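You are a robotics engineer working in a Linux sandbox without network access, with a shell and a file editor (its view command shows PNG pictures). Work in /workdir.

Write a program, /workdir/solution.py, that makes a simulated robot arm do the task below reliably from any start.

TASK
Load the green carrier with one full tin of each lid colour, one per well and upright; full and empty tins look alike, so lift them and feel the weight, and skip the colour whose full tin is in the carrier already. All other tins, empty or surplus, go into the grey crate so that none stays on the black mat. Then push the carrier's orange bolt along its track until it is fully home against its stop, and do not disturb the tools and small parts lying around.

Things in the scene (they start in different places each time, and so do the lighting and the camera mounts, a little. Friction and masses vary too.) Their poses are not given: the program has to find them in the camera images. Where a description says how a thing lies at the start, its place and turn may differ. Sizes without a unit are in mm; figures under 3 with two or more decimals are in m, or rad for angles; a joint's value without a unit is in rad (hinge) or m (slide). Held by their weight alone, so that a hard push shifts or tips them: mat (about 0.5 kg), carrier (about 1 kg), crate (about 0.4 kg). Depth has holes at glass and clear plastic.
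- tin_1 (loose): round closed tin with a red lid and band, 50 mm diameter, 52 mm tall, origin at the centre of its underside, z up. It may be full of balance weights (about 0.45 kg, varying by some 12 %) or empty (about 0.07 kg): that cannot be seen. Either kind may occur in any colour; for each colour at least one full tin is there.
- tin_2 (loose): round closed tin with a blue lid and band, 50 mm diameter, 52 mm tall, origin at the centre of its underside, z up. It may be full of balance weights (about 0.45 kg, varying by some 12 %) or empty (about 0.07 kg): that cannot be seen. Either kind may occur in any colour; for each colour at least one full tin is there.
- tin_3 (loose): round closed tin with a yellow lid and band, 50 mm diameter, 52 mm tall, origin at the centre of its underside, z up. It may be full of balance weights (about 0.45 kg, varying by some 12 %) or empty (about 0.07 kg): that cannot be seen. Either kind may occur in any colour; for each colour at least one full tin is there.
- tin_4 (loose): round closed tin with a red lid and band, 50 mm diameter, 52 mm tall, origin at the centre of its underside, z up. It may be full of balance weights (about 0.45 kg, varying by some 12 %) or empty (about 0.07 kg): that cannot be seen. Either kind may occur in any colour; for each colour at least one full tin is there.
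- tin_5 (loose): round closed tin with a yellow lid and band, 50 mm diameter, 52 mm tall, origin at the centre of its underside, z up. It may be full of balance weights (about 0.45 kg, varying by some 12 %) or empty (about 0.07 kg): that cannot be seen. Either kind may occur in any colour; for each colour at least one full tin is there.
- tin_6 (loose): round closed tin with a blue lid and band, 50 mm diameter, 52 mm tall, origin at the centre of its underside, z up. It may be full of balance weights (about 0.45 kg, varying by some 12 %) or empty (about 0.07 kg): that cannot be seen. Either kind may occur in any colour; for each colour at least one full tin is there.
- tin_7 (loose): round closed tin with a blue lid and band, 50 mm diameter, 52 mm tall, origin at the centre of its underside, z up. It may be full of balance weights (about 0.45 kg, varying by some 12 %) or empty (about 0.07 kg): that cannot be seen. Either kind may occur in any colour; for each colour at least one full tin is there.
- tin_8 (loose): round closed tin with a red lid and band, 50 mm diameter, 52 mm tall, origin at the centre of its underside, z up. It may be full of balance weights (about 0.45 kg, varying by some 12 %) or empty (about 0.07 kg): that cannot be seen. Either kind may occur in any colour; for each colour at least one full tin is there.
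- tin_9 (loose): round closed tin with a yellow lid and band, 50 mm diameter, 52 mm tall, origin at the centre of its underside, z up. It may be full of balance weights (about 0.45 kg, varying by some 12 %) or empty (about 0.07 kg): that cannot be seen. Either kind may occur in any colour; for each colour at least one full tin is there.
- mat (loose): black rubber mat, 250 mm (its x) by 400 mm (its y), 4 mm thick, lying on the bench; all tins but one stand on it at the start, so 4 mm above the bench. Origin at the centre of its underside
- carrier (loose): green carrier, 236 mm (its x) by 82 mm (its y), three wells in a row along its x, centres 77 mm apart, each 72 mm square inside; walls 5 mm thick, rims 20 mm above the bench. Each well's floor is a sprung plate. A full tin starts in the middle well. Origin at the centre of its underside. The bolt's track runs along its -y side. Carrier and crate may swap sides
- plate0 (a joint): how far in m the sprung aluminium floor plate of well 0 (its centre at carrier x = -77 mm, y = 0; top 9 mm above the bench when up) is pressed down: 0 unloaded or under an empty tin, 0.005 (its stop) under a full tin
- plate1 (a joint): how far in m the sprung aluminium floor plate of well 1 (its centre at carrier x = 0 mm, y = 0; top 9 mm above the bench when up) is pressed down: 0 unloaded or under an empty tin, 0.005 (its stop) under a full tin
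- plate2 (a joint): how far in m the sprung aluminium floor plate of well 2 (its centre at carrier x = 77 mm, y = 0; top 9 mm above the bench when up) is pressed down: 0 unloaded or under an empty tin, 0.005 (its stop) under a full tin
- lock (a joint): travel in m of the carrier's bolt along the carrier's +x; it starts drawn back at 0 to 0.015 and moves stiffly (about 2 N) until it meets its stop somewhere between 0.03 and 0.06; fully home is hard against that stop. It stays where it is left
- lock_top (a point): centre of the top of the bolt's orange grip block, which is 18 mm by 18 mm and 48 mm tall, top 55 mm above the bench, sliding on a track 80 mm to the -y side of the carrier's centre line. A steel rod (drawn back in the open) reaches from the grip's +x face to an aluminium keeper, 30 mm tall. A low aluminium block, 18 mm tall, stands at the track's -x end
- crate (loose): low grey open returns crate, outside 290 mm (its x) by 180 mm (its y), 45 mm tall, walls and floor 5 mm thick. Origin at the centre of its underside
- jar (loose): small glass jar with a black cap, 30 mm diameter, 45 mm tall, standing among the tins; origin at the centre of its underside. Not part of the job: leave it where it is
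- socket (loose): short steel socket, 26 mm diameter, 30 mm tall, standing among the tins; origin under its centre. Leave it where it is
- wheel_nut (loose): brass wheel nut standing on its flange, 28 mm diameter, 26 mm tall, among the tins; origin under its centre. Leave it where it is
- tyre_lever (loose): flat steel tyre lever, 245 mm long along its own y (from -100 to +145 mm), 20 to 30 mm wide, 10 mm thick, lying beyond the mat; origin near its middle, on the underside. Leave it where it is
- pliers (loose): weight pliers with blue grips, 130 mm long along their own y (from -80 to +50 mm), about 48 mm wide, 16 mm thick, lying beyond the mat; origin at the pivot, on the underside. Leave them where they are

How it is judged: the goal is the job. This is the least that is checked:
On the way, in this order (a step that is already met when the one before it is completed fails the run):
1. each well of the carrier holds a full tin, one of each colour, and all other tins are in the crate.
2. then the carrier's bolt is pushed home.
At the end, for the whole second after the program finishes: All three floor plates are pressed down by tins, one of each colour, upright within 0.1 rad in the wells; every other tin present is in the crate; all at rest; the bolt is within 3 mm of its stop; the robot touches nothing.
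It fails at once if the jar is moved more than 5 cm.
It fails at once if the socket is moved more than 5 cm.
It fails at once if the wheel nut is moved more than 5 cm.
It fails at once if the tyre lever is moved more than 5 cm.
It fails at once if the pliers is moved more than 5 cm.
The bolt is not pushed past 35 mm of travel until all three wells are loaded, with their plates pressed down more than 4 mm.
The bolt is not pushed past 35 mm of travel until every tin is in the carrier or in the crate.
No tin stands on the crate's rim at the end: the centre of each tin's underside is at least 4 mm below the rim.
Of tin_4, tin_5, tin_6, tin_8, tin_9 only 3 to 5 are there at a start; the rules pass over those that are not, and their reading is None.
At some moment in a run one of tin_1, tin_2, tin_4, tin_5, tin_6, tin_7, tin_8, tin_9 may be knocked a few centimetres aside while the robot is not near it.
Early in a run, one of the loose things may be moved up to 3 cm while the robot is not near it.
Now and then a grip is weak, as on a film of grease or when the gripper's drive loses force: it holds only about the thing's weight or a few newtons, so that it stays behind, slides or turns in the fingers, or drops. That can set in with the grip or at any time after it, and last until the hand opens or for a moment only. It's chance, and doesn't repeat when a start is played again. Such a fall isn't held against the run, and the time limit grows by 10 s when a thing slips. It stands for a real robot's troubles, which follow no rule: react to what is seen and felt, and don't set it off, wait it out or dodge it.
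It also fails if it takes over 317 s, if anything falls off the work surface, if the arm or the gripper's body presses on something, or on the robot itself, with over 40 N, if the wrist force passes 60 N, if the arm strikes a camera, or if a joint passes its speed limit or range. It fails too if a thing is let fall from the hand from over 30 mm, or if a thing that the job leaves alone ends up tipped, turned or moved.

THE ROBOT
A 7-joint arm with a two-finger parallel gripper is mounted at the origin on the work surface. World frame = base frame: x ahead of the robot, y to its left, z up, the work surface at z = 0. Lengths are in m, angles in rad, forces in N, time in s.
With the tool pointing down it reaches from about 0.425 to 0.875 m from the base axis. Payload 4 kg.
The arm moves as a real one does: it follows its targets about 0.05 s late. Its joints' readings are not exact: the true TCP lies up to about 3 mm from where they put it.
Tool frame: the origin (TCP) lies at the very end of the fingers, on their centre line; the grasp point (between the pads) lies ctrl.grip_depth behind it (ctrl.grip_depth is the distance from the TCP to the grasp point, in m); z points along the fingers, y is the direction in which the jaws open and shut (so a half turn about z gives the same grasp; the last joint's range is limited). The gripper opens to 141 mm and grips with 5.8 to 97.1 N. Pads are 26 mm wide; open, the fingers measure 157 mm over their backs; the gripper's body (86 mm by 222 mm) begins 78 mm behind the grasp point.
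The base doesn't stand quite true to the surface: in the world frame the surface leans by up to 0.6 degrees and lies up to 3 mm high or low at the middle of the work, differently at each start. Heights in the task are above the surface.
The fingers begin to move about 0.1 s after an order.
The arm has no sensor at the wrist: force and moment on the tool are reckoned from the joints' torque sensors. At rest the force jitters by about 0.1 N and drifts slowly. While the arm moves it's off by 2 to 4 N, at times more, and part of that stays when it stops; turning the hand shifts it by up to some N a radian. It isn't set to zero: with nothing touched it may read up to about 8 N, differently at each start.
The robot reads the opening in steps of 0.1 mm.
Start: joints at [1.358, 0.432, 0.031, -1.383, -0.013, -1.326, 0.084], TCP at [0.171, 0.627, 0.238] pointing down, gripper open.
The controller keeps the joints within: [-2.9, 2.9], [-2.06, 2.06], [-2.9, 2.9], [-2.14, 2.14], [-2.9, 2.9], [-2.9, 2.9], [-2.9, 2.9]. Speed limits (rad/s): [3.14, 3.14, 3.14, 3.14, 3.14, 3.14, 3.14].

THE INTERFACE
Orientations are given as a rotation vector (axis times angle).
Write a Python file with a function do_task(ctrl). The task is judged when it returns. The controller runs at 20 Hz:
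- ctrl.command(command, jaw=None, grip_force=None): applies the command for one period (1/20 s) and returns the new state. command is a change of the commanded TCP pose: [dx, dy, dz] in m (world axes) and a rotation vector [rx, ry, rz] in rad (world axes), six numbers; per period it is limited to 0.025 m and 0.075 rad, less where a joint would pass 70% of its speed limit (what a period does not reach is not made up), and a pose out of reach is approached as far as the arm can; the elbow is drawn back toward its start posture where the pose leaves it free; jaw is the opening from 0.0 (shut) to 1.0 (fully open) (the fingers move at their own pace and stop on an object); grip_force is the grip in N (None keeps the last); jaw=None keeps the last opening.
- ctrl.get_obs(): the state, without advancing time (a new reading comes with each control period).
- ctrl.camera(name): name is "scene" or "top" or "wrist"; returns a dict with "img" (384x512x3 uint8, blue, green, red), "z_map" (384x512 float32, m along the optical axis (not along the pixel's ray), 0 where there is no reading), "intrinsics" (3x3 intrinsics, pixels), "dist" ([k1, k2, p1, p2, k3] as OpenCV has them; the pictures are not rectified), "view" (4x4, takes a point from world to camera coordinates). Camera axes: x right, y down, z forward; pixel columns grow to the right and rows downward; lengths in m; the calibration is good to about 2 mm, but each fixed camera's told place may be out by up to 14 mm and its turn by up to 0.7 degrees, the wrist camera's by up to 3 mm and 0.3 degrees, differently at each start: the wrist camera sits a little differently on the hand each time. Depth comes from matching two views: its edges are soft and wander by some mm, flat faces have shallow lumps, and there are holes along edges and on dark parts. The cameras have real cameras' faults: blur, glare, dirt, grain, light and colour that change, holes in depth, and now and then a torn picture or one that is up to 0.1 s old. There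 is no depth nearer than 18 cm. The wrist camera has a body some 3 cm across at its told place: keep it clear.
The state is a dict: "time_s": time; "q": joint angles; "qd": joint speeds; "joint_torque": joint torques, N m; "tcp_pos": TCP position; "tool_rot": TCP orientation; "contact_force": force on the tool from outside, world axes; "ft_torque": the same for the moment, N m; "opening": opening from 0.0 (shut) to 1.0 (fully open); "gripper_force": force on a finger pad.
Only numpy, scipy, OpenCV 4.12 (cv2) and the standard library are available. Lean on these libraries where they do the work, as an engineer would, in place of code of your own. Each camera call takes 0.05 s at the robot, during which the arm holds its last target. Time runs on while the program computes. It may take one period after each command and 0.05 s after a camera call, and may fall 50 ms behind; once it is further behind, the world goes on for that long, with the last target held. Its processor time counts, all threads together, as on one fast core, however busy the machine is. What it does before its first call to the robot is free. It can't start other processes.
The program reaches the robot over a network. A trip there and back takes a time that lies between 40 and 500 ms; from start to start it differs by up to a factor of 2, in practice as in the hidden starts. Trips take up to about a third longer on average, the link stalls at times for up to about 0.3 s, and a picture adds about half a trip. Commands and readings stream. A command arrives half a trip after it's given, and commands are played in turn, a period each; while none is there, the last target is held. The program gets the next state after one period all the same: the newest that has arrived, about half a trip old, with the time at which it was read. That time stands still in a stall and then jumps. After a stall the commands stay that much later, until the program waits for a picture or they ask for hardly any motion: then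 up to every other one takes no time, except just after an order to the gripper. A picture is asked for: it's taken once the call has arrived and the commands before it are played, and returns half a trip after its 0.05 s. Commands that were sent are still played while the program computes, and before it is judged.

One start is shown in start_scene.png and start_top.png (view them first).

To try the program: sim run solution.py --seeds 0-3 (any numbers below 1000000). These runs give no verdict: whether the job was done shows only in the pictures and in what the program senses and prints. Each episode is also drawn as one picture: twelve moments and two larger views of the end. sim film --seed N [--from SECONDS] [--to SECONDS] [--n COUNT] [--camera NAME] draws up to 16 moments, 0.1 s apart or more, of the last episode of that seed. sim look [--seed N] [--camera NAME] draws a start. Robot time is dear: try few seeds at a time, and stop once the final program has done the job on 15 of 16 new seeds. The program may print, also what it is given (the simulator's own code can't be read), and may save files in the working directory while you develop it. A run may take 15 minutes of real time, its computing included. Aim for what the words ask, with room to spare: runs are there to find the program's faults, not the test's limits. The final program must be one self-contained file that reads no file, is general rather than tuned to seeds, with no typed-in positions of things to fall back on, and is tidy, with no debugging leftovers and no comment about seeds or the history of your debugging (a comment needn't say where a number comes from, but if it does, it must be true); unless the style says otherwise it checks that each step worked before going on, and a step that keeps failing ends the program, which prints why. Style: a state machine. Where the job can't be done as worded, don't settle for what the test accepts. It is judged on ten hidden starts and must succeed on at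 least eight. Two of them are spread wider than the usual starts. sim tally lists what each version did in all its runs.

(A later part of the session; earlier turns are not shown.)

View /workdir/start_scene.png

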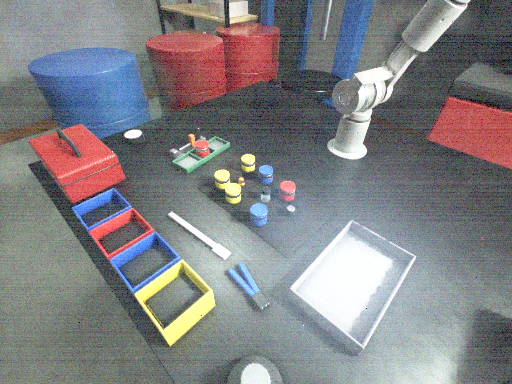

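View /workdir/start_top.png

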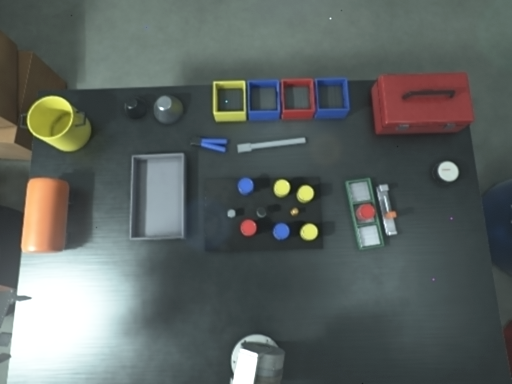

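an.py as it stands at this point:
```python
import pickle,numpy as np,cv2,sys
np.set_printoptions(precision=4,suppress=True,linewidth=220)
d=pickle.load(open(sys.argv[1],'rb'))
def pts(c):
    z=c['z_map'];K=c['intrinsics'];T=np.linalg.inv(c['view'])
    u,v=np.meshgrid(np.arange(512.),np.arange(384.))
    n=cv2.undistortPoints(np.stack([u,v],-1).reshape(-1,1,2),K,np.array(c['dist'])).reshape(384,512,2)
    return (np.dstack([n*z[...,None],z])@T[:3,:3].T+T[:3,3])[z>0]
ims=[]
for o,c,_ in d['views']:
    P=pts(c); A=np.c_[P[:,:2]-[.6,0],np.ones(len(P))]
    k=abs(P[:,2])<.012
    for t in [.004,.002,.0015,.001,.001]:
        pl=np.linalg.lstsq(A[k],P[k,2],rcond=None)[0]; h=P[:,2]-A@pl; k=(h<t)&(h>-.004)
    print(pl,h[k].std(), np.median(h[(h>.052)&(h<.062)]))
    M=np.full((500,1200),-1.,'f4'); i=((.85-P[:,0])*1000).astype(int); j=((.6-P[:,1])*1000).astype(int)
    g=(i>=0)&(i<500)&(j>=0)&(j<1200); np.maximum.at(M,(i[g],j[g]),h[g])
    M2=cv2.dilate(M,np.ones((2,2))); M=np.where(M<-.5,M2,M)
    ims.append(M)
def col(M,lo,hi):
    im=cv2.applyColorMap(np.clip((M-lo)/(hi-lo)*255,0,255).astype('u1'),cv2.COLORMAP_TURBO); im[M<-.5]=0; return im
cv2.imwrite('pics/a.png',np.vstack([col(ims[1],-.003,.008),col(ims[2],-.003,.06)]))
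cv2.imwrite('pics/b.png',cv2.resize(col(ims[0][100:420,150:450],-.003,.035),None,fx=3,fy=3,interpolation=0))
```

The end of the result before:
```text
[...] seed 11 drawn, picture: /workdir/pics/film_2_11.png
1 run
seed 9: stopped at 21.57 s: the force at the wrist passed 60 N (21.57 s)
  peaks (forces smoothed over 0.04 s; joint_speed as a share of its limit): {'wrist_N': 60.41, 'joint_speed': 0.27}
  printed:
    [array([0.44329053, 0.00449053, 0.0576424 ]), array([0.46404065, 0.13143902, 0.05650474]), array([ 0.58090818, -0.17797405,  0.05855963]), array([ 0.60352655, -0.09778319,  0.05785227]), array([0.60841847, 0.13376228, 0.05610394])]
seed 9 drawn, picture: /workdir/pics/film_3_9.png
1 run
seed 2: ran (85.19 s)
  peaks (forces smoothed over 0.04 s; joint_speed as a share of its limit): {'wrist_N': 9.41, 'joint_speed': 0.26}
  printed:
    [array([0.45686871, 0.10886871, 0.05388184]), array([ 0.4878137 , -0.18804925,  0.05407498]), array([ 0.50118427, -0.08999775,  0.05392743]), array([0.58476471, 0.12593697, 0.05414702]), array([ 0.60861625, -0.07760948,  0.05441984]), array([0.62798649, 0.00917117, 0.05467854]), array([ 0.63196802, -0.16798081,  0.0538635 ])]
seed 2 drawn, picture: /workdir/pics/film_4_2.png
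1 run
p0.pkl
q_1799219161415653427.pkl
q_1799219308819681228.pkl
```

```bash
cd /workdir; mv data/q_1799219161415653427.pkl data/q11.pkl; mv data/q_17*.pkl data/q2.pkl; sim film --seed 9 --from 12 --to 21.6 --n 12 --camera wrist; python3 -c "import matplotlib; print(matplotlib.__version__)"; cat > an.py <<'E'
import pickle,numpy as np,cv2,sys
np.set_printoptions(precision=3,suppress=True,linewidth=220)
for f in sys.argv[1:]:
  d=pickle.load(open(f,'rb')); L=d['log']
  for s,i in d['marks']:
    W=np.array([np.r_[o['contact_force'],o['ft_torque']] for o in L[i-5:i]])
    o=L[i-1]
    print('%-9s'%s,'%.1f'%o['time_s'],W.mean(0),'sd',W.std(0)[2].round(2),(o['tcp_pos']-o['cmd'])*1000,'%.1f %.1f'%(o['opening']*141,o['gripper_force']),np.mean([o['joint_torque'] for o in L[i-5:i]],0))
    if s=='open': print()
E
python3 an.py data/q11.pkl data/q2.pkl
```

```text
picture: /workdir/pics/part_0_9.png
desc      12.1 [-3.254  2.793 -0.836 -0.061 -0.037  0.192] sd 0.78 [ 1.04  -0.013  1.023] 70.5 0.0 [  0.3   -16.173  -4.531  10.036  -0.461   0.861   0.319]
base_dn   13.7 [-3.461  4.238 -2.117 -0.12   0.05   0.276] sd 0.11 [-1.1   -0.642 -0.493] 70.5 0.0 [ -0.619 -17.866  -6.061  14.105  -0.402   0.62    0.12 ]
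base_up   15.3 [-4.064  2.694 -0.569 -0.068 -0.034  0.201] sd 0.1 [ 0.379 -0.059  0.831] 70.5 0.0 [  0.059 -24.279  -5.334  14.869  -0.371  -0.257   0.049]
base_dn2  16.9 [-2.964  2.767 -1.32  -0.08   0.025  0.186] sd 0.19 [-0.265 -0.331 -0.089] 70.5 0.0 [  0.23  -17.669  -5.508   9.582  -0.309   0.827   0.027]
closed    18.1 [-2.693  1.67  -3.084 -0.074  0.078  0.13 ] sd 0.26 [-0.062 -0.597 -0.069] 49.8 20.0 [  0.734 -18.442  -5.161  14.867  -0.302   0.418  -0.021]
up        19.7 [-3.38   4.479 -2.503 -0.12   0.038  0.289] sd 0.1 [ 0.205 -0.227  0.178] 49.8 20.0 [ -0.776 -34.459  -6.493  14.898  -1.517  -0.387   0.268]
up2       21.3 [-4.337  2.903 -4.617 -0.125  0.13   0.226] sd 0.04 [ 0.048 -0.224  0.141] 49.8 20.0 [ -0.118 -33.755  -5.783  16.819  -1.754   0.03    0.37 ]
dn        22.9 [-2.578  2.973 -1.494 -0.079  0.003  0.197] sd 0.04 [ 0.078 -0.187  0.075] 49.8 20.0 [ -0.596 -17.271  -5.827   8.611  -0.354   0.847   0.044]
set       26.1 [-3.33   0.98   0.244 -0.012 -0.103  0.1  ] sd 0.16 [ 0.164 -0.214  0.089] 49.8 20.0 [ -2.448 -17.677  -0.331   8.349  -0.191   0.849  -0.048]
open      26.9 [-3.724  0.766  0.22  -0.017 -0.076  0.095] sd 0.08 [ 0.191 -0.197  0.109] 70.5 0.0 [ -2.199 -18.071  -0.239   8.443  -0.152   0.775  -0.06 ]

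desc      30.3 [-4.331  2.128 -1.663 -0.054 -0.025  0.177] sd 0.59 [-0.277 -0.567  0.775] 70.5 0.0 [ -2.959 -19.241  -0.843  11.18   -0.494   1.15    0.025]
base_dn   31.9 [-4.102  2.563 -1.077 -0.07  -0.015  0.202] sd 0.11 [ 0.102 -0.223  0.033] 70.5 0.0 [ -3.056 -21.359  -1.324   9.699  -0.343   1.045   0.05 ]
base_up   33.5 [-3.233  3.104 -1.623 -0.087  0.025  0.214] sd 0.14 [ 0.061 -0.16   0.092] 70.5 0.0 [ -0.415 -37.55   -5.838  15.459  -1.614  -0.22    0.369]
base_dn2  35.1 [-4.064  3.713 -1.332 -0.098 -0.009  0.259] sd 0.1 [ 0.074 -0.236  0.08 ] 70.5 0.0 [ -3.893 -20.011  -1.908   9.49   -0.414   1.142   0.107]
closed    36.3 [-3.908  3.956 -1.326 -0.057  0.007  0.259] sd 0.07 [ 0.078 -0.103  0.082] 49.8 20.0 [ -3.883 -20.183  -1.925   9.46   -0.477   1.125   0.095]
up        37.9 [-3.953  3.875 -4.289 -0.136  0.122  0.26 ] sd 0.14 [ 0.062 -0.16   0.089] 49.8 20.0 [ -0.799 -38.968  -6.42   16.635  -1.76   -0.049   0.416]
up2       39.5 [-3.633  2.815 -2.404 -0.091  0.04   0.201] sd 0.06 [ 0.116 -0.39   0.161] 49.8 20.0 [ -2.337 -37.63   -2.919  15.736  -1.676  -0.048   0.363]
dn        41.1 [-3.31   3.569 -2.188 -0.1    0.026  0.235] sd 0.11 [ 0.079 -0.189  0.074] 49.8 20.0 [ -3.776 -20.026  -1.794   9.686  -0.445   1.049   0.098]
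set       44.4 [-3.541  3.399 -1.228 -0.083 -0.031  0.245] sd 0.18 [ 0.162 -0.223  0.098] 49.8 20.0 [ -3.697 -20.645  -1.782   9.229  -0.35    0.968   0.084]
open      45.2 [-3.61   2.879 -1.593 -0.089  0.025  0.212] sd 0.15 [ 0.164 -0.15   0.1  ] 70.5 0.0 [ -3.304 -21.28   -1.464   9.305  -0.342   0.868   0.043]

desc      48.7 [-3.488  2.651 -1.402 -0.059 -0.023  0.183] sd 0.54 [-0.348 -0.504  0.864] 70.5 0.0 [ -2.865 -20.897  -0.837  11.152  -0.443   1.094   0.036]
base_dn   50.3 [-5.126  2.875 -0.461 -0.072 -0.063  0.236] sd 0.1 [-0.072  0.111 -0.236] 70.5 0.0 [ -3.025 -24.653  -0.945  10.262  -1.211   1.259   0.379]
base_up   51.9 [-4.984  1.937 -3.04  -0.096  0.071  0.177] sd 0.17 [ 0.18  -0.207  0.135] 70.5 0.0 [ -2.478 -40.377  -0.514  17.089  -1.591   0.129   0.33 ]
base_dn2  53.5 [-2.763  2.585 -2.766 -0.097  0.094  0.178] sd 0.11 [ 0.042 -0.127  0.001] 70.5 0.0 [ -2.964 -22.957  -1.145   9.992  -0.495   1.102   0.181]
closed    54.7 [-3.403  3.675  0.019  0.017  0.112  0.208] sd 0.25 [ 0.022  0.131 -0.104] 49.8 20.0 [ -3.494 -28.583  -1.428   9.621  -1.628   1.241   0.316]
up        56.3 [-3.335  2.521 -3.731 -0.109  0.105  0.188] sd 0.22 [ 0.065 -0.304  0.131] 49.8 20.0 [ -0.001 -40.808  -1.018  16.88   -1.63   -0.061   0.352]
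up2       57.9 [-4.547  2.263 -2.305 -0.077 -0.006  0.194] sd 0.09 [ 0.197 -0.215  0.069] 49.8 20.0 [ -2.677 -40.058  -0.531  16.382  -1.629   0.117   0.35 ]
dn        59.5 [-2.815  0.599 -0.974 -0.026 -0.035  0.072] sd 0.09 [ 0.08  -0.183  0.064] 49.8 20.0 [ -1.827 -21.059   0.101   9.553  -0.244   0.963  -0.036]
set       62.7 [-4.121  3.794 -1.177 -0.086 -0.053  0.26 ] sd 0.13 [ 0.167 -0.254  0.101] 49.8 20.0 [ -3.527 -22.186  -1.344  10.087  -0.36    1.124   0.105]
open      63.5 [-3.56   3.692 -1.976 -0.109  0.038  0.249] sd 0.16 [ 0.194 -0.175  0.121] 70.5 0.0 [ -3.59  -23.155  -1.215   9.928  -0.384   0.957   0.091]

desc      67.0 [-3.587  2.455 -1.109 -0.047 -0.038  0.177] sd 0.68 [-0.329 -0.415  0.938] 70.5 0.0 [ -2.571 -24.013  -0.544  11.594  -0.437   1.118   0.338]
base_dn   68.6 [-1.06   2.384 -0.74  -0.07   0.028  0.145] sd 0.24 [-0.005  0.142 -0.23 ] 70.5 0.0 [ -3.04  -27.592  -1.183   9.169  -1.251   0.779   0.245]
base_up   70.2 [-2.478  0.306 -2.479 -0.054  0.086  0.056] sd 0.14 [ 0.113 -0.204  0.099] 70.5 0.0 [ -1.544 -44.137   0.158  16.59   -1.448  -0.232   0.206]
base_dn2  71.8 [-2.367  1.766  0.424 -0.037 -0.061  0.134] sd 0.1 [ 0.069 -0.202  0.063] 70.5 0.0 [ -2.44  -23.787  -0.478   9.343  -0.95    0.928   0.188]
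closed    73.0 [-5.286  2.432  4.975  0.205  0.324  0.07 ] sd 0.53 [-0.269  0.929  0.002] 49.8 20.0 [ -2.278 -24.414   0.231   9.51   -0.954   1.836  -0.087]
up        74.6 [-3.838  1.07  -6.68  -0.069  0.076  0.121] sd 0.14 [0.238 0.068 0.073] 49.8 20.0 [  1.635 -46.785  -3.452  18.88   -1.585  -0.03    0.279]
up2       76.2 [-2.416  2.467 -6.275 -0.084  0.071  0.17 ] sd 0.18 [ 0.1   -0.184  0.128] 49.8 20.0 [ -0.293 -45.482  -5.094  18.131  -1.786  -0.103   0.335]
dn        77.8 [-3.8    1.836 -5.418 -0.053  0.001  0.157] sd 0.16 [ 0.061 -0.303  0.1  ] 49.8 20.0 [ -2.253 -26.311  -0.434  11.867  -0.427   1.17   -0.003]
set       81.0 [-9.752  5.762 21.116  0.403  1.446  0.184] sd 0.11 [-0.126 -0.464  4.071] 49.8 20.0 [ -2.974 -16.259  -1.813   9.017  -0.253   3.83    0.021]
open      81.8 [-4.363  2.098 -1.058 -0.062 -0.016  0.172] sd 0.21 [ 0.456 -0.377  0.054] 70.5 0.0 [ -0.479 -24.572  -2.168  10.642  -0.252  -0.02    0.042]

desc      12.0 [-0.806 -1.801 -3.193  0.246 -0.052 -0.051] sd 0.41 [ 1.689 -1.051  0.867] 70.5 0.0 [  2.551 -17.779  -2.573  10.561  -0.409   0.684   0.087]
base_dn   13.6 [-1.741 -2.366 -3.201  0.318 -0.097 -0.109] sd 0.08 [-0.162 -1.771 -0.503] 70.5 0.0 [  2.644 -18.66   -3.021  14.802  -0.388   0.405  -0.263]
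base_up   15.2 [-1.169 -0.569 -5.073  0.388 -0.088 -0.086] sd 0.11 [ 1.263 -1.242  0.859] 70.5 0.0 [  1.854 -26.412  -4.039  15.535  -0.627  -0.668  -0.242]
base_dn2  16.8 [-1.422 -0.513 -1.799  0.141 -0.077 -0.107] sd 0.22 [ 0.536 -1.528 -0.152] 70.5 0.0 [  1.833 -18.249  -4.031   9.939  -0.356   0.606  -0.265]
closed    18.0 [-2.109 -1.255 -3.968  0.284 -0.112 -0.151] sd 0.07 [ 0.985 -1.426  0.01 ] 49.8 20.0 [  2.151 -19.164  -3.898  15.326  -0.527   0.021  -0.305]
up        19.6 [-1.246 -0.067 -5.906  0.384 -0.091 -0.098] sd 0.14 [ 1.068 -1.427  0.172] 49.8 20.0 [  1.671 -36.257  -4.49   15.761  -1.735  -0.717  -0.162]
up2       21.2 [-1.684 -1.575 -7.357  0.556 -0.121 -0.113] sd 0.1 [ 0.919 -1.423  0.133] 49.8 20.0 [  2.344 -35.046  -3.804  17.131  -1.941  -0.581   0.013]
dn        22.8 [-0.167 -3.979 -4.533  0.443 -0.026  0.031] sd 0.12 [ 0.967 -1.299  0.054] 49.8 20.0 [ -0.052 -19.024  -1.928   9.552  -0.124   0.591  -0.12 ]
set       26.1 [-2.136 -2.078 -2.527  0.21  -0.101 -0.15 ] sd 0.17 [ 1.066 -1.423  0.081] 49.8 20.0 [ -0.574 -19.236   0.879   9.335  -0.306   0.765  -0.314]
open      26.9 [-2.812 -3.795 -2.678  0.341 -0.136 -0.189] sd 0.21 [ 1.047 -1.356  0.084] 70.5 0.0 [  1.575 -19.066   0.933   9.954  -0.435   0.663  -0.359]

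desc      31.0 [-1.164 -2.871 -3.702  0.33  -0.059 -0.061] sd 0.41 [ 0.62  -1.647  1.404] 70.5 0.0 [ -0.23  -22.281   0.916  10.869  -0.331   0.717  -0.217]
base_dn   32.6 [-2.899 -1.537 -4.006  0.351 -0.157 -0.217] sd 0.14 [ 0.698 -1.174 -0.571] 70.5 0.0 [ -0.451 -30.043   0.74   10.243  -1.75    0.99   -0.067]
base_up   34.2 [-2.241 -2.389 -5.249  0.485 -0.128 -0.152] sd 0.2 [ 1.165 -1.419  0.262] 70.5 0.0 [ -0.289 -41.575   0.854  15.432  -1.782   0.135  -0.004]
base_dn2  35.8 [-0.805 -3.089 -4.1    0.408 -0.062 -0.041] sd 0.16 [ 0.847 -1.293 -0.188] 70.5 0.0 [ -0.333 -25.309   0.839   9.211  -1.485   0.709   0.12 ]
closed    37.0 [-2.95  -0.456  3.65   0.897  0.184 -0.111] sd 0.72 [ 0.567 -1.103 -0.431] 49.8 20.0 [ -1.165 -37.372   0.729   8.625  -1.789   1.293   0.043]
up        38.6 [-1.11  -2.707 -4.339  0.368 -0.07  -0.067] sd 0.03 [ 0.975 -1.375  0.181] 49.8 20.0 [ -0.416 -41.002   0.945  15.531  -1.545  -0.199   0.089]
up2       40.2 [-2.276 -3.82  -6.635  0.605 -0.133 -0.136] sd 0.08 [ 1.302 -1.47   0.318] 49.8 20.0 [  0.412 -41.757   1.604  15.844  -1.777  -0.347   0.01 ]
dn        41.8 [-0.705 -1.549 -5.096  0.382 -0.056 -0.034] sd 0.09 [ 0.935 -1.298 -0.02 ] 49.8 20.0 [ -1.133 -23.662   0.296   9.88   -0.577   0.718  -0.015]
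set       45.0 [-2.691 -1.958 -3.05   0.239 -0.122 -0.188] sd 0.18 [ 1.05  -1.396  0.07 ] 49.8 20.0 [ -0.401 -23.294   1.247   9.661  -0.373   0.82   -0.309]
open      45.8 [-2.387 -2.082 -2.965  0.288 -0.119 -0.17 ] sd 0.34 [ 1.004 -1.221 -0.021] 70.5 0.0 [ -0.4   -24.505   1.313   9.65   -0.638   0.707  -0.166]

desc      49.3 [-1.594 -1.157 -4.667  0.334 -0.09  -0.111] sd 0.64 [ 0.377 -1.246  0.517] 70.5 0.0 [  2.567 -21.583  -3.391  11.477  -0.632   0.777  -0.269]
base_dn   50.9 [-0.51  -0.158 -2.67   0.203 -0.042 -0.043] sd 0.24 [ 0.446 -1.344 -0.227] 70.5 0.0 [  1.81  -21.292  -4.353  10.826  -0.373   0.471  -0.194]
base_up   52.5 [-1.075 -1.485 -4.371  0.379 -0.08  -0.073] sd 0.09 [ 1.069 -1.38   0.234] 70.5 0.0 [  2.538 -38.14   -3.819  15.812  -0.487  -0.644  -0.23 ]
base_dn2  54.1 [-1.256 -0.406 -4.718  0.359 -0.086 -0.094] sd 0.11 [ 0.914 -1.369  0.028] 70.5 0.0 [  1.985 -22.376  -4.469   9.956  -0.601   0.644  -0.249]
closed    55.3 [-0.684  3.033 -1.246  1.451 -0.116 -0.048] sd 0.41 [ 0.335 -0.5   -0.099] 49.8 20.0 [  0.419 -20.76   -6.628  12.028  -2.432   0.851   0.108]
up        56.9 [-2.486 -1.744 -9.247  0.468 -0.13  -0.17 ] sd 0.18 [ 0.946 -1.573  0.099] 49.8 20.0 [  2.899 -42.412  -2.763  18.078  -1.279  -0.389  -0.07 ]
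up2       58.5 [-2.207 -0.543 -9.034  0.397 -0.118 -0.167] sd 0.08 [ 0.964 -1.342  0.117] 49.8 20.0 [  2.005 -40.545  -4.259  18.256  -2.14   -0.33   -0.012]
dn        60.1 [-0.902 -1.427 -5.98   0.202 -0.045 -0.059] sd 0.07 [ 0.897 -1.439  0.053] 49.8 20.0 [ -0.994 -22.368   0.547  10.122  -0.381   0.721  -0.214]
set       63.3 [-1.669 -2.209 -7.773  0.366 -0.082 -0.108] sd 0.19 [ 1.008 -1.356  0.082] 49.8 20.0 [  0.744 -23.997  -0.161  10.775  -0.53    0.772  -0.275]
open      64.1 [-0.971 -3.586 -3.953  0.428 -0.07  -0.047] sd 0.29 [ 1.825 -1.185  0.24 ] 70.5 0.0 [  3.479 -21.181  -3.15   10.423  -0.248  -0.46   -0.211]

desc      68.0 [-0.936 -1.471 -4.073  0.3   -0.051 -0.049] sd 0.9 [ 1.041 -1.255  0.482] 70.5 0.0 [  2.508 -27.425  -3.734  11.787  -0.563   0.654   0.072]
base_dn   69.6 [-0.864 -3.455 -3.798  0.412 -0.065 -0.035] sd 0.21 [ 0.463 -1.507 -0.27 ] 70.5 0.0 [  3.519 -27.244  -3.208  12.6    -0.363   0.496  -0.191]
base_up   71.2 [-1.063 -1.552 -3.421  0.306 -0.069 -0.069] sd 0.15 [ 1.005 -1.358  0.22 ] 70.5 0.0 [  2.412 -45.297  -4.081  16.788  -0.508  -0.605  -0.22 ]
base_dn2  72.8 [-0.203  0.065 -0.018 -0.016 -0.014 -0.023] sd 0.15 [ 0.905 -1.383  0.031] 70.5 0.0 [  1.556 -25.476  -4.651   8.95   -0.198   0.608  -0.172]
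closed    74.0 [-1.083  3.74   0.656  0.873  0.046 -0.04 ] sd 0.27 [ 0.798 -0.696 -0.074] 49.8 20.0 [ -0.498 -25.035  -7.252  11.441  -1.746  -0.489   0.118]
up        75.6 [-2.648 -1.229 -8.649  0.406 -0.135 -0.189] sd 0.09 [ 1.122 -1.657  0.129] 49.8 20.0 [  2.171 -49.659  -2.347  19.289  -1.384  -0.545  -0.339]
up2       77.2 [-1.826 -1.146 -8.939  0.422 -0.101 -0.132] sd 0.02 [ 0.929 -1.14   0.105] 49.8 20.0 [  2.181 -48.152  -4.58   19.191  -1.012  -0.505  -0.028]
dn        78.8 [-0.857 -2.444 -9.433  0.508 -0.065 -0.043] sd 0.06 [ 0.987 -1.424  0.075] 49.8 20.0 [  2.79  -30.302  -3.825  12.36   -0.705   0.615  -0.197]
set       82.0 [-0.136 -1.772 -8.526  0.412 -0.026  0.004] sd 0.12 [ 1.042 -1.267  0.084] 49.8 20.0 [  0.158 -30.559  -0.995  11.597  -0.624   0.485  -0.14 ]
open      82.8 [-0.666 -2.609 -5.083  0.476 -0.072 -0.038] sd 0.31 [ 1.537 -0.804  0.259] 70.5 0.0 [  3.16  -28.152  -3.758  11.758  -0.502  -0.576  -0.215]

Traceback (most recent call last):
  File "<string>", line 1, in <module>
    import matplotlib; print(matplotlib.__version__)
    ^^^^^^^^^^^^^^^^^
ModuleNotFoundError: No module named 'matplotlib'
```

View /workdir/pics/part_0_9.png

```bash
cd /workdir; cat > show.py <<'E'
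import pickle,sys,cv2,numpy as np
d=pickle.load(open(sys.argv[1],'rb'))
def dep(c,lo,hi):
    z=c['z_map'];K=c['intrinsics'];T=np.linalg.inv(c['view'])
    u,v=np.meshgrid(np.arange(512.),np.arange(384.))
    n=cv2.undistortPoints(np.stack([u,v],-1).reshape(-1,1,2),K,np.array(c['dist'])).reshape(384,512,2)
    P=np.dstack([n*z[...,None],z])@T[:3,:3].T+T[:3,3]
    im=cv2.applyColorMap(np.clip((P[...,2]-lo)/(hi-lo)*255,0,255).astype('u1'),cv2.COLORMAP_TURBO); im[z==0]=0
    return im
V=[v[1] for v in d['views']]
t=[np.hstack([c['img'],dep(c,-.01,.07 if i<3 else .15)])[:290] for i,c in enumerate(V[:7]+[d['top'][0]])]
cv2.imwrite('pics/a.png',np.vstack([np.hstack(t[k:k+2]) for k in range(0,8,2)]))
E
python3 show.py data/q11.pkl
```

View /workdir/pics/a.png

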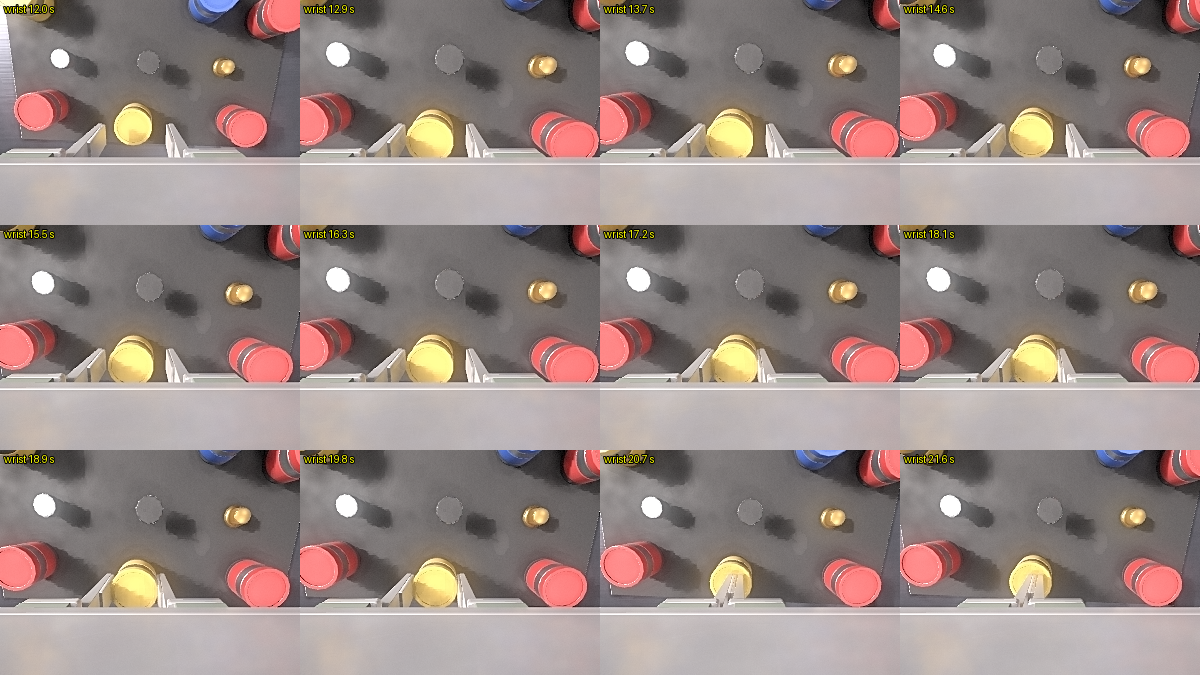

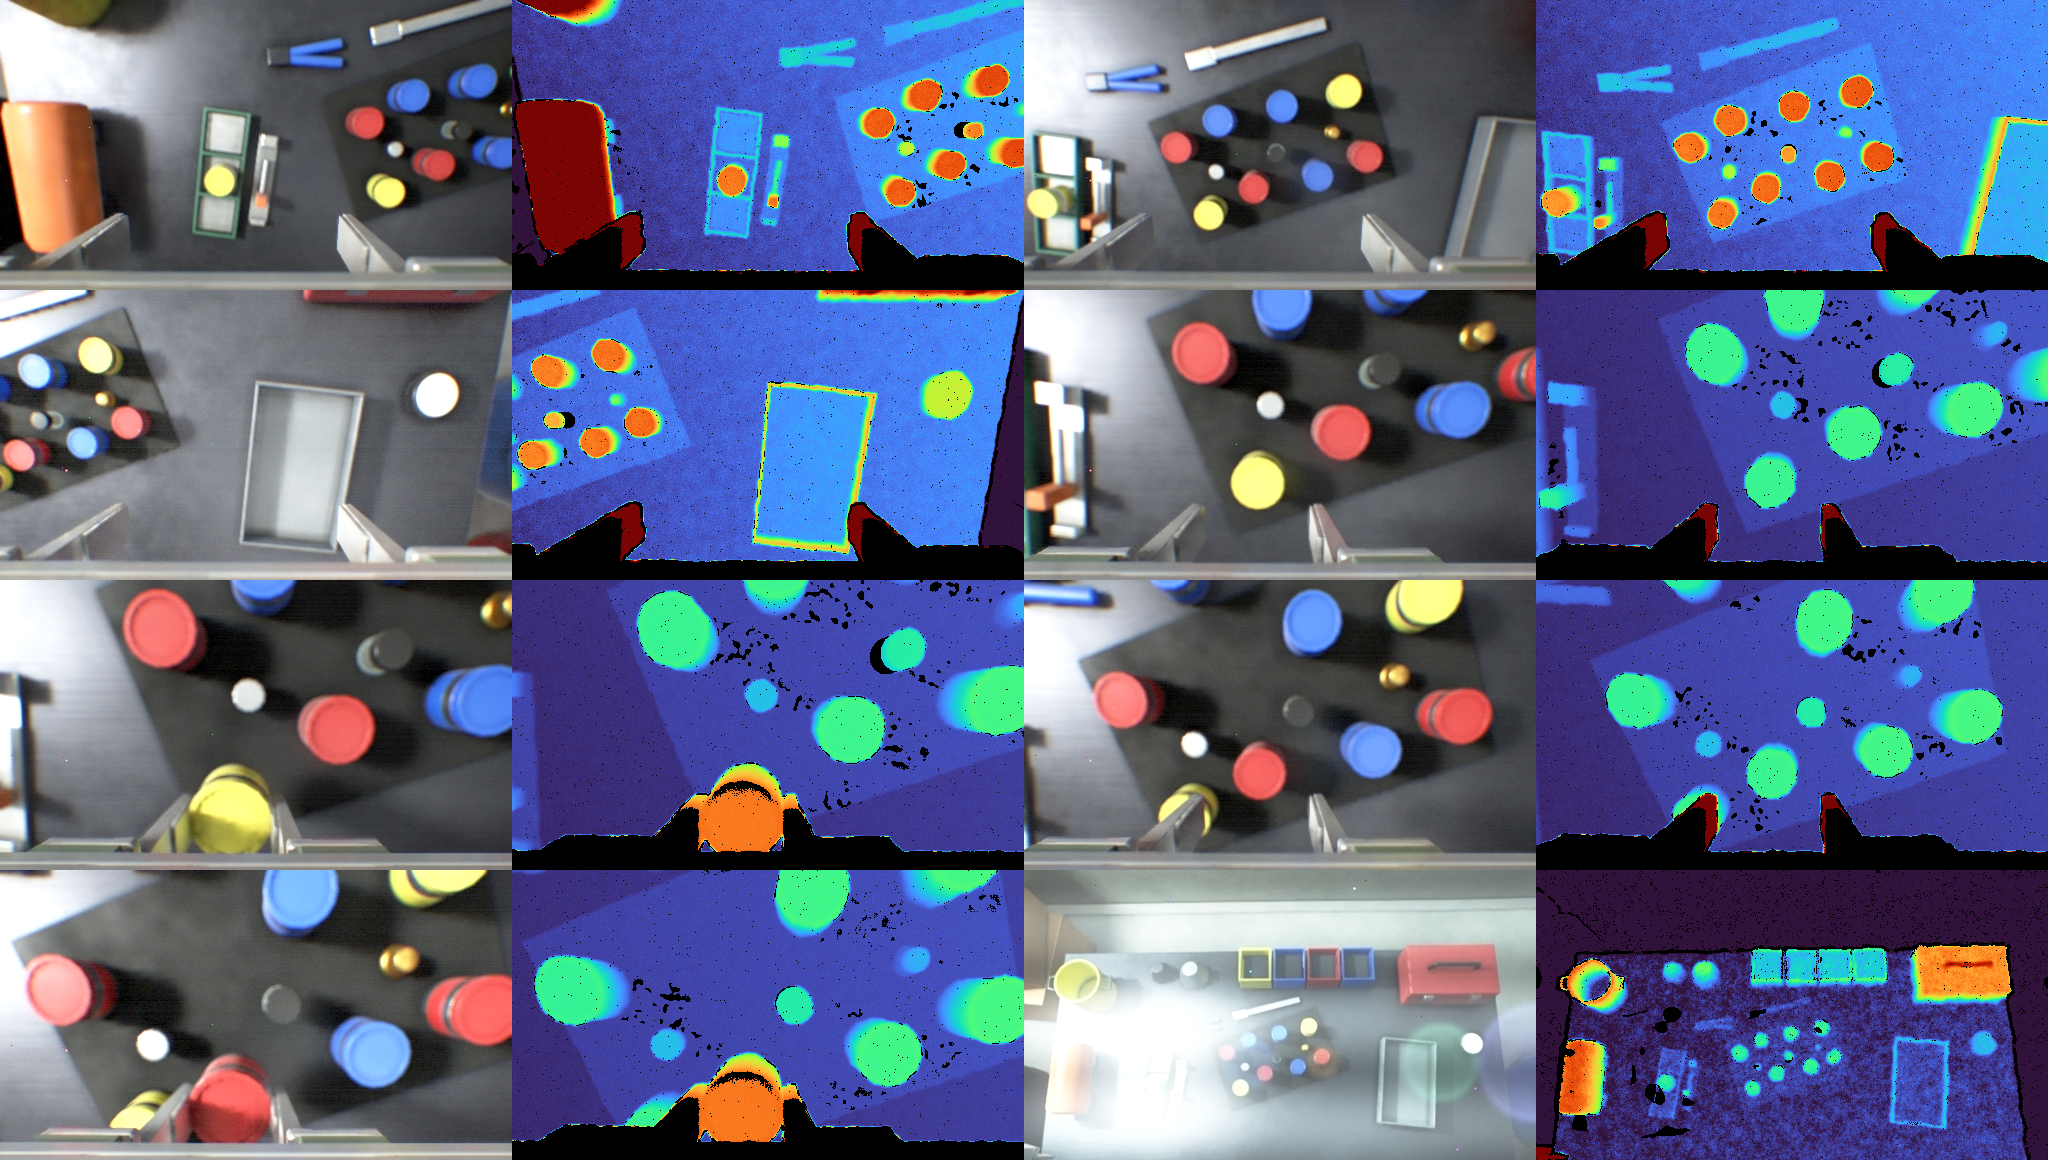

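```bash
cd /workdir; cat > an.py <<'E'
import pickle,numpy as np,cv2,sys
np.set_printoptions(precision=3,suppress=True,linewidth=220)
for f in sys.argv[1:]:
  d=pickle.load(open(f,'rb')); L=d['log']
  W=np.array([np.r_[o['contact_force'],o['ft_torque']] for o in L])
  M=d.get('marks',[('x',len(L))])
  n=M[0][1]; X=W[:n]; print(f,'mean',X.mean(0),'sd',X.std(0))
  A=np.c_[W[:,[0,1,3,4,5]],np.ones(len(W))]; c=np.linalg.lstsq(A[:n],W[:n,2],rcond=None)[0]; r=W[:,2]-A@c; print(c,r[:n].std())
  z=X[:,2]-X[:,2].mean(); print('acf',[round(float((z[k:]*z[:-k]).mean()/z.var()),2) for k in (1,2,3,5,10,20)])
  p=n-20
  for s,i in M:
    print('%-9s'%s,'rest %.2f mean over seg %.2f | regr %.2f'%(W[i-5:i,2].mean(),W[p+4:i-10,2].mean(),r[i-5:i].mean())); p=i
d=pickle.load(open('data/q11.pkl','rb')); L=d['log']; M=d['marks']
i=[m[1] for m in M if m[0]=='base_dn2'][3]
for o in L[i:i+60]: print('%.2f'%o['time_s'],o['tcp_pos']*1000,o['cmd'][2].round(4),o['contact_force'],'%.1f %.1f'%(o['opening']*141,o['gripper_force']))
i=[m[1] for m in M if m[0]=='set'][3]
for o in L[i-25:i+16]: print('%.2f'%o['time_s'],o['tcp_pos']*1000,o['cmd'][2].round(4),o['contact_force'],'%.1f %.1f'%(o['opening']*141,o['gripper_force']))
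E
python3 an.py data/p0.pkl data/q11.pkl data/q2.pkl 2>&1
```

```text
data/p0.pkl mean [ 4.605 -0.396 -4.872 -0.305 -0.755 -0.237] sd [1.4   1.953 0.979 0.333 0.189 0.05 ]
[ 0.675 -1.966 12.165  5.329 -6.039 -2.463] 0.6098427868010197
acf [0.33, 0.29, 0.26, 0.25, 0.07, -0.03]
x         rest -5.91 mean over seg -6.05 | regr -0.67
data/q11.pkl mean [-3.258  2.341 -1.533 -0.088  0.015  0.181] sd [0.895 1.383 0.911 0.066 0.053 0.069]
[  0.192  -0.075   4.567 -11.339   2.107  -0.539] 0.5922575728199387
acf [0.41, 0.31, 0.31, 0.18, 0.08, -0.11]
desc      rest -0.84 mean over seg -1.39 | regr -0.02
base_dn   rest -2.12 mean over seg -1.41 | regr -0.07
base_up   rest -0.57 mean over seg -2.06 | regr 0.45
base_dn2  rest -1.32 mean over seg -0.48 | regr 0.25
closed    rest -3.08 mean over seg -1.52 | regr -0.96
up        rest -2.50 mean over seg -3.23 | regr -0.61
up2       rest -4.62 mean over seg -4.38 | regr -1.46
dn        rest -1.49 mean over seg -2.34 | regr -0.26
set       rest 0.24 mean over seg -2.83 | regr 0.17
open      rest 0.22 mean over seg 0.81 | regr 0.55
desc      rest -1.66 mean over seg -1.43 | regr -0.54
base_dn   rest -1.08 mean over seg -0.62 | regr 0.17
base_up   rest -1.62 mean over seg -1.36 | regr -0.01
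base_dn2  rest -1.33 mean over seg -0.53 | regr 0.06
closed    rest -1.33 mean over seg -1.32 | regr 0.05
up        rest -4.29 mean over seg -4.03 | regr -1.25
up2       rest -2.40 mean over seg -3.23 | regr -0.51
dn        rest -2.19 mean over seg -2.32 | regr -0.49
set       rest -1.23 mean over seg -1.99 | regr -0.24
open      rest -1.59 mean over seg -0.54 | regr 0.10
desc      rest -1.40 mean over seg -1.69 | regr -0.37
base_dn   rest -0.46 mean over seg -0.65 | regr 0.39
base_up   rest -3.04 mean over seg -2.40 | regr -0.53
base_dn2  rest -2.77 mean over seg -2.90 | regr -0.37
closed    rest 0.02 mean over seg -2.20 | regr 2.24
up        rest -3.73 mean over seg -3.03 | regr -1.08
up2       rest -2.31 mean over seg -2.37 | regr -0.84
dn        rest -0.97 mean over seg -1.54 | regr -0.28
set       rest -1.18 mean over seg -2.27 | regr -0.32
open      rest -1.98 mean over seg -1.26 | regr -0.07
desc      rest -1.11 mean over seg -1.65 | regr -0.29
base_dn   rest -0.74 mean over seg -0.29 | regr 0.50
base_up   rest -2.48 mean over seg -2.11 | regr -0.34
base_dn2  rest 0.42 mean over seg -0.32 | regr 0.74
closed    rest 4.98 mean over seg 1.54 | regr 9.29
up        rest -6.68 mean over seg -3.56 | regr -4.40
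up2       rest -6.28 mean over seg -6.94 | regr -4.25
dn        rest -5.42 mean over seg -5.31 | regr -4.09
set       rest 21.12 mean over seg -3.96 | regr 38.13
open      rest -1.06 mean over seg -0.83 | regr 0.22
data/q2.pkl mean [-1.168 -1.539 -3.868  0.325 -0.04  -0.08 ] sd [1.002 1.251 0.874 0.108 0.12  0.079]
[-0.322 -0.072 -5.953 -3.138  5.911 -2.071] 0.6305821499596324
acf [0.37, 0.3, 0.2, 0.07, -0.01, -0.09]
desc      rest -3.19 mean over seg -3.01 | regr 0.09
base_dn   rest -3.20 mean over seg -3.14 | regr 0.37
base_up   rest -5.07 mean over seg -5.23 | regr -0.87
base_dn2  rest -1.80 mean over seg -2.20 | regr 1.01
closed    rest -3.97 mean over seg -2.60 | regr -0.44
up        rest -5.91 mean over seg -5.09 | regr -1.66
up2       rest -7.36 mean over seg -7.10 | regr -2.35
dn        rest -4.53 mean over seg -4.90 | regr -0.43
set       rest -2.53 mean over seg -4.51 | regr 0.52
open      rest -2.68 mean over seg -2.15 | regr 0.94
desc      rest -3.70 mean over seg -3.77 | regr -0.08
base_dn   rest -4.01 mean over seg -3.54 | regr -0.10
base_up   rest -5.25 mean over seg -4.73 | regr -0.69
base_dn2  rest -4.10 mean over seg -4.26 | regr -0.03
closed    rest 3.65 mean over seg -2.93 | regr 11.31
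up        rest -4.34 mean over seg -4.33 | regr -0.46
up2       rest -6.64 mean over seg -5.91 | regr -1.58
dn        rest -5.10 mean over seg -5.17 | regr -1.07
set       rest -3.05 mean over seg -4.11 | regr 0.16
open      rest -2.96 mean over seg -2.40 | regr 0.53
desc      rest -4.67 mean over seg -4.40 | regr -0.83
base_dn   rest -2.67 mean over seg -3.03 | regr 0.55
base_up   rest -4.37 mean over seg -4.28 | regr -0.32
base_dn2  rest -4.72 mean over seg -4.36 | regr -0.66
closed    rest -1.25 mean over seg -3.74 | regr 9.38
up        rest -9.25 mean over seg -7.85 | regr -4.72
up2       rest -9.03 mean over seg -9.27 | regr -4.73
dn        rest -5.98 mean over seg -7.47 | regr -2.89
set       rest -7.77 mean over seg -8.17 | regr -3.84
open      rest -3.95 mean over seg -4.09 | regr 0.15
desc      rest -4.07 mean over seg -4.47 | regr -0.49
base_dn   rest -3.80 mean over seg -3.46 | regr 0.20
base_up   rest -3.42 mean over seg -4.01 | regr 0.21
base_dn2  rest -0.02 mean over seg -1.64 | regr 1.99
closed    rest 0.66 mean over seg -0.77 | regr 8.23
up        rest -8.65 mean over seg -7.31 | regr -4.41
up2       rest -8.94 mean over seg -8.18 | regr -4.56
dn        rest -9.43 mean over seg -8.19 | regr -4.74
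set       rest -8.53 mean over seg -8.44 | regr -4.28
open      rest -5.08 mean over seg -5.24 | regr -0.58
71.82 [ 549.676 -160.803   29.26 ] 0.0292 [-2.362  1.857  0.499] 70.5 0.0
71.87 [ 549.66  -160.796   29.246] 0.0292 [-2.204  1.709  0.752] 70.5 0.0
71.92 [ 549.66  -160.785   29.24 ] 0.0292 [-2.461  1.898  0.593] 70.3 0.0
71.97 [ 549.656 -160.784   29.231] 0.0292 [-2.278  1.757  0.432] 66.6 0.0
72.02 [ 549.657 -160.778   29.233] 0.0292 [-2.259  1.688  0.426] 60.6 0.0
72.07 [ 549.638 -160.603   29.237] 0.0292 [-1.396  4.67   5.176] 53.9 2.8
72.12 [ 549.225 -159.802   29.23 ] 0.0292 [-4.333 -2.144 -0.275] 49.8 20.0
72.17 [ 549.279 -159.614   29.221] 0.0292 [-3.541  1.047  1.415] 49.8 20.0
72.22 [ 549.281 -159.616   29.227] 0.0292 [-3.603  1.122  1.461] 49.8 20.0
72.27 [ 549.271 -159.626   29.225] 0.0292 [-3.635  1.318  1.529] 49.8 20.0
72.32 [ 549.273 -159.623   29.221] 0.0292 [-3.566  1.354  1.439] 49.8 20.0
72.37 [ 549.275 -159.632   29.228] 0.0292 [-3.309  1.482  1.27 ] 49.8 20.0
72.42 [ 549.271 -159.623   29.224] 0.0292 [-3.657  1.19   1.242] 49.8 20.0
72.47 [ 549.282 -159.634   29.233] 0.0292 [-3.539  1.524  1.749] 49.8 20.0
72.52 [ 549.279 -159.638   29.218] 0.0292 [-3.778  1.87   2.397] 49.8 20.0
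72.57 [ 549.278 -159.653   29.214] 0.0292 [-4.074  1.837  2.789] 49.8 20.0
72.62 [ 549.299 -159.649   29.222] 0.0292 [-4.284  1.923  2.826] 49.8 20.0
72.67 [ 549.302 -159.67    29.219] 0.0292 [-4.518  1.987  3.485] 49.8 20.0
72.72 [ 549.312 -159.668   29.214] 0.0292 [-4.678  2.072  3.583] 49.8 20.0
72.77 [ 549.317 -159.677   29.213] 0.0292 [-4.97   2.239  4.154] 49.8 20.0
72.82 [ 549.315 -159.67    29.203] 0.0292 [-5.234  2.54   4.691] 49.8 20.0
72.87 [ 549.323 -159.68    29.199] 0.0292 [-5.209  2.276  5.044] 49.8 20.0
72.92 [ 549.328 -159.689   29.204] 0.0292 [-5.332  2.493  5.236] 49.8 20.0
72.97 [ 549.329 -159.679   29.196] 0.0292 [-5.683  2.612  5.75 ] 49.8 20.0
73.02 [ 549.343 -159.694   29.202] 0.0292 [-5.607  2.454  5.873] 49.8 20.0
73.07 [ 549.346 -159.706   29.196] 0.0294 [-6.021  3.062  6.416] 49.8 20.0
73.12 [ 549.35  -159.716   29.194] 0.0298 [-6.226  3.197  7.263] 49.8 20.0
73.17 [ 549.335 -159.724   29.184] 0.0304 [-6.424  3.476  7.549] 49.8 20.0
73.22 [ 549.345 -159.725   29.188] 0.0314 [-6.043  3.654  7.57 ] 49.8 20.0
73.27 [ 549.348 -159.726   29.193] 0.0325 [-5.814  3.789  7.399] 49.8 20.0
73.32 [ 549.297 -159.713   29.203] 0.0338 [-3.892  2.986  5.267] 49.8 20.0
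73.37 [ 549.298 -159.725   29.288] 0.0352 [-2.592  1.365 -2.217] 49.8 20.0
73.42 [ 549.2   -159.957   29.818] 0.0366 [-2.646  0.867 -4.334] 49.8 20.0
73.47 [ 548.341 -160.08    31.221] 0.0379 [-2.224  1.672 -3.812] 49.8 20.0
73.52 [ 547.403 -160.199   32.973] 0.039 [-2.756  1.944 -5.655] 49.8 20.0
73.57 [ 546.851 -160.463   34.913] 0.04 [-4.26   2.116 -6.621] 49.8 20.0
73.62 [ 546.773 -160.923   36.747] 0.0406 [-4.94   2.231 -6.974] 49.8 20.0
73.67 [ 547.337 -161.484   38.243] 0.041 [-4.157  1.707 -6.569] 49.8 20.0
73.72 [ 548.054 -162.111   39.382] 0.0412 [-4.413  2.411 -4.948] 49.8 20.0
73.77 [ 548.81  -162.717   40.123] 0.0412 [-4.793  3.656 -5.043] 49.8 20.0
73.82 [ 549.474 -163.307   40.518] 0.0412 [-3.779  4.214 -6.209] 49.8 20.0
73.87 [ 549.735 -163.793   40.775] 0.0412 [-2.813  2.759 -6.246] 49.8 20.0
73.92 [ 549.528 -163.43    40.885] 0.0412 [-2.925  3.151 -6.436] 49.8 20.0
73.97 [ 549.527 -162.688   40.925] 0.0412 [-3.264  3.068 -6.479] 49.8 20.0
74.02 [ 549.563 -162.149   40.973] 0.0412 [-3.463  2.705 -6.123] 49.8 20.0
74.07 [ 549.576 -161.73    41.011] 0.0412 [-3.277  2.154 -6.635] 49.8 20.0
74.12 [ 549.595 -161.363   41.042] 0.0412 [-2.888  2.858 -6.498] 49.8 20.0
74.17 [ 549.735 -161.087   41.127] 0.0412 [-2.925  1.762 -6.616] 49.8 20.0
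74.22 [ 549.869 -160.893   41.2  ] 0.0412 [-2.893  1.729 -6.943] 49.8 20.0
74.27 [ 549.916 -160.733   41.238] 0.0412 [-3.632  1.574 -6.656] 49.8 20.0
74.32 [ 549.899 -160.621   41.239] 0.0412 [-3.817  1.223 -6.831] 49.8 20.0
74.37 [ 549.891 -160.553   41.252] 0.0412 [-3.572  1.034 -6.554] 49.8 20.0
74.42 [ 549.879 -160.509   41.25 ] 0.0412 [-3.973  0.864 -6.645] 49.8 20.0
74.47 [ 549.867 -160.501   41.257] 0.0412 [-3.679  1.115 -6.84 ] 49.8 20.0
74.52 [ 549.845 -160.508   41.258] 0.0412 [-4.048  1.303 -6.853] 49.8 20.0
74.57 [ 549.836 -160.54    41.267] 0.0412 [-3.918  1.035 -6.509] 49.8 20.0
74.62 [ 549.816 -160.574   41.272] 0.0412 [-4.194  1.402 -6.836] 49.8 20.0
74.67 [ 549.785 -160.671   41.343] 0.0414 [-4.299  1.069 -4.803] 49.8 20.0
74.72 [ 549.752 -160.61    41.377] 0.0418 [-4.422  0.4   -9.188] 49.8 20.0
74.77 [ 549.404 -160.482   41.579] 0.0424 [-4.389  0.858 -8.003] 49.8 20.0
79.79 [ 552.689 -161.633   78.506] 0.0686 [-2.995  3.61  -3.581] 49.8 20.0
79.84 [ 551.678 -161.577   73.723] 0.0641 [-2.378  3.071 -4.292] 49.8 20.0
79.89 [ 550.748 -161.664   68.731] 0.0594 [-3.518  4.272 -5.437] 49.8 20.0
79.94 [ 550.009 -161.806   63.681] 0.0548 [-4.843  2.947 -4.765] 49.8 20.0
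79.99 [ 549.535 -161.886   58.644] 0.0503 [-3.786  2.673 -5.06 ] 49.8 20.0
80.04 [ 549.352 -161.912   53.747] 0.0461 [-3.648  2.03  -3.749] 49.8 20.0
80.09 [ 549.338 -161.754   49.092] 0.0422 [-3.327  2.194 -3.89 ] 49.8 20.0
80.14 [ 549.364 -161.504   44.791] 0.0388 [-3.235  2.351 -4.6  ] 49.8 20.0
80.19 [ 549.378 -161.33    40.937] 0.0359 [-2.506  2.589 -4.194] 49.8 20.0
80.24 [ 549.385 -161.199   37.618] 0.0335 [-2.682  2.383 -6.844] 49.8 20.0
80.29 [ 549.407 -161.106   34.895] 0.0318 [-2.191  2.745 -7.271] 49.8 20.0
80.34 [ 549.38  -161.088   33.872] 0.0306 [-5.179  5.54  11.832] 49.8 20.0
80.39 [ 549.438 -161.053   33.785] 0.03 [-7.621  4.613 17.832] 49.8 20.0
80.44 [ 549.446 -161.082   33.758] 0.0297 [-8.94   5.668 20.568] 49.8 20.0
80.49 [ 549.461 -161.077   33.762] 0.0297 [-9.498  5.793 21.253] 49.8 20.0
80.54 [ 549.468 -161.075   33.766] 0.0297 [-9.509  5.58  20.868] 49.8 20.0
80.59 [ 549.466 -161.074   33.756] 0.0297 [-9.607  5.723 20.929] 49.8 20.0
80.64 [ 549.469 -161.079   33.764] 0.0297 [-9.429  5.757 21.055] 49.8 20.0
80.69 [ 549.466 -161.077   33.763] 0.0297 [-9.391  5.462 21.048] 49.8 20.0
80.74 [ 549.467 -161.079   33.76 ] 0.0297 [-9.731  5.609 21.244] 49.8 20.0
80.79 [ 549.47  -161.072   33.767] 0.0297 [-9.64   5.934 21.063] 49.8 20.0
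80.84 [ 549.473 -161.071   33.759] 0.0297 [-9.753  5.743 21.319] 49.8 20.0
80.89 [ 549.468 -161.068   33.761] 0.0297 [-9.74   5.703 21.097] 49.8 20.0
80.94 [ 549.473 -161.069   33.759] 0.0297 [-9.828  5.729 21.117] 49.8 20.0
80.99 [ 549.472 -161.072   33.764] 0.0297 [-9.797  5.699 20.984] 49.8 20.0
81.04 [ 549.464 -161.079   33.765] 0.0297 [-9.693  5.89  21.385] 49.8 20.0
81.09 [ 549.463 -161.076   33.763] 0.0297 [-9.571  5.842 21.024] 49.8 20.0
81.14 [ 549.545 -161.066   33.721] 0.0297 [-9.25   4.566 10.992] 50.0 5.7
81.19 [ 551.573 -161.115   31.659] 0.0297 [-4.243  3.453 -3.845] 53.7 0.0
81.24 [ 551.866 -161.287   31.25 ] 0.0297 [-4.402  2.512 -0.543] 59.7 0.0
81.29 [ 551.501 -161.334   30.783] 0.0297 [-2.88   1.872 -1.123] 65.9 0.0
81.34 [ 551.102 -161.351   30.392] 0.0297 [-2.865  1.864 -1.406] 68.9 0.0
81.39 [ 550.89  -161.373   30.157] 0.0297 [-3.923  1.966 -0.533] 70.0 0.0
81.44 [ 550.791 -161.216   29.993] 0.0297 [-4.22   2.7   -0.615] 70.3 0.0
81.49 [ 550.703 -161.183   29.896] 0.0297 [-4.348  2.416 -1.392] 70.4 0.0
81.54 [ 550.63  -161.204   29.835] 0.0297 [-4.516  2.288 -1.217] 70.5 0.0
81.59 [ 550.576 -161.153   29.791] 0.0297 [-4.129  2.627 -1.197] 70.5 0.0
81.64 [ 550.365 -161.14    29.774] 0.0297 [-4.561  1.979 -1.324] 70.5 0.0
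81.69 [ 550.236 -161.104   29.769] 0.0297 [-4.46   2.332 -1.052] 70.5 0.0
81.74 [ 550.155 -161.045   29.765] 0.0297 [-4.298  1.831 -0.695] 70.5 0.0
81.79 [ 550.054 -160.985   29.748] 0.0297 [-4.369  1.721 -1.02 ] 70.5 0.0
```

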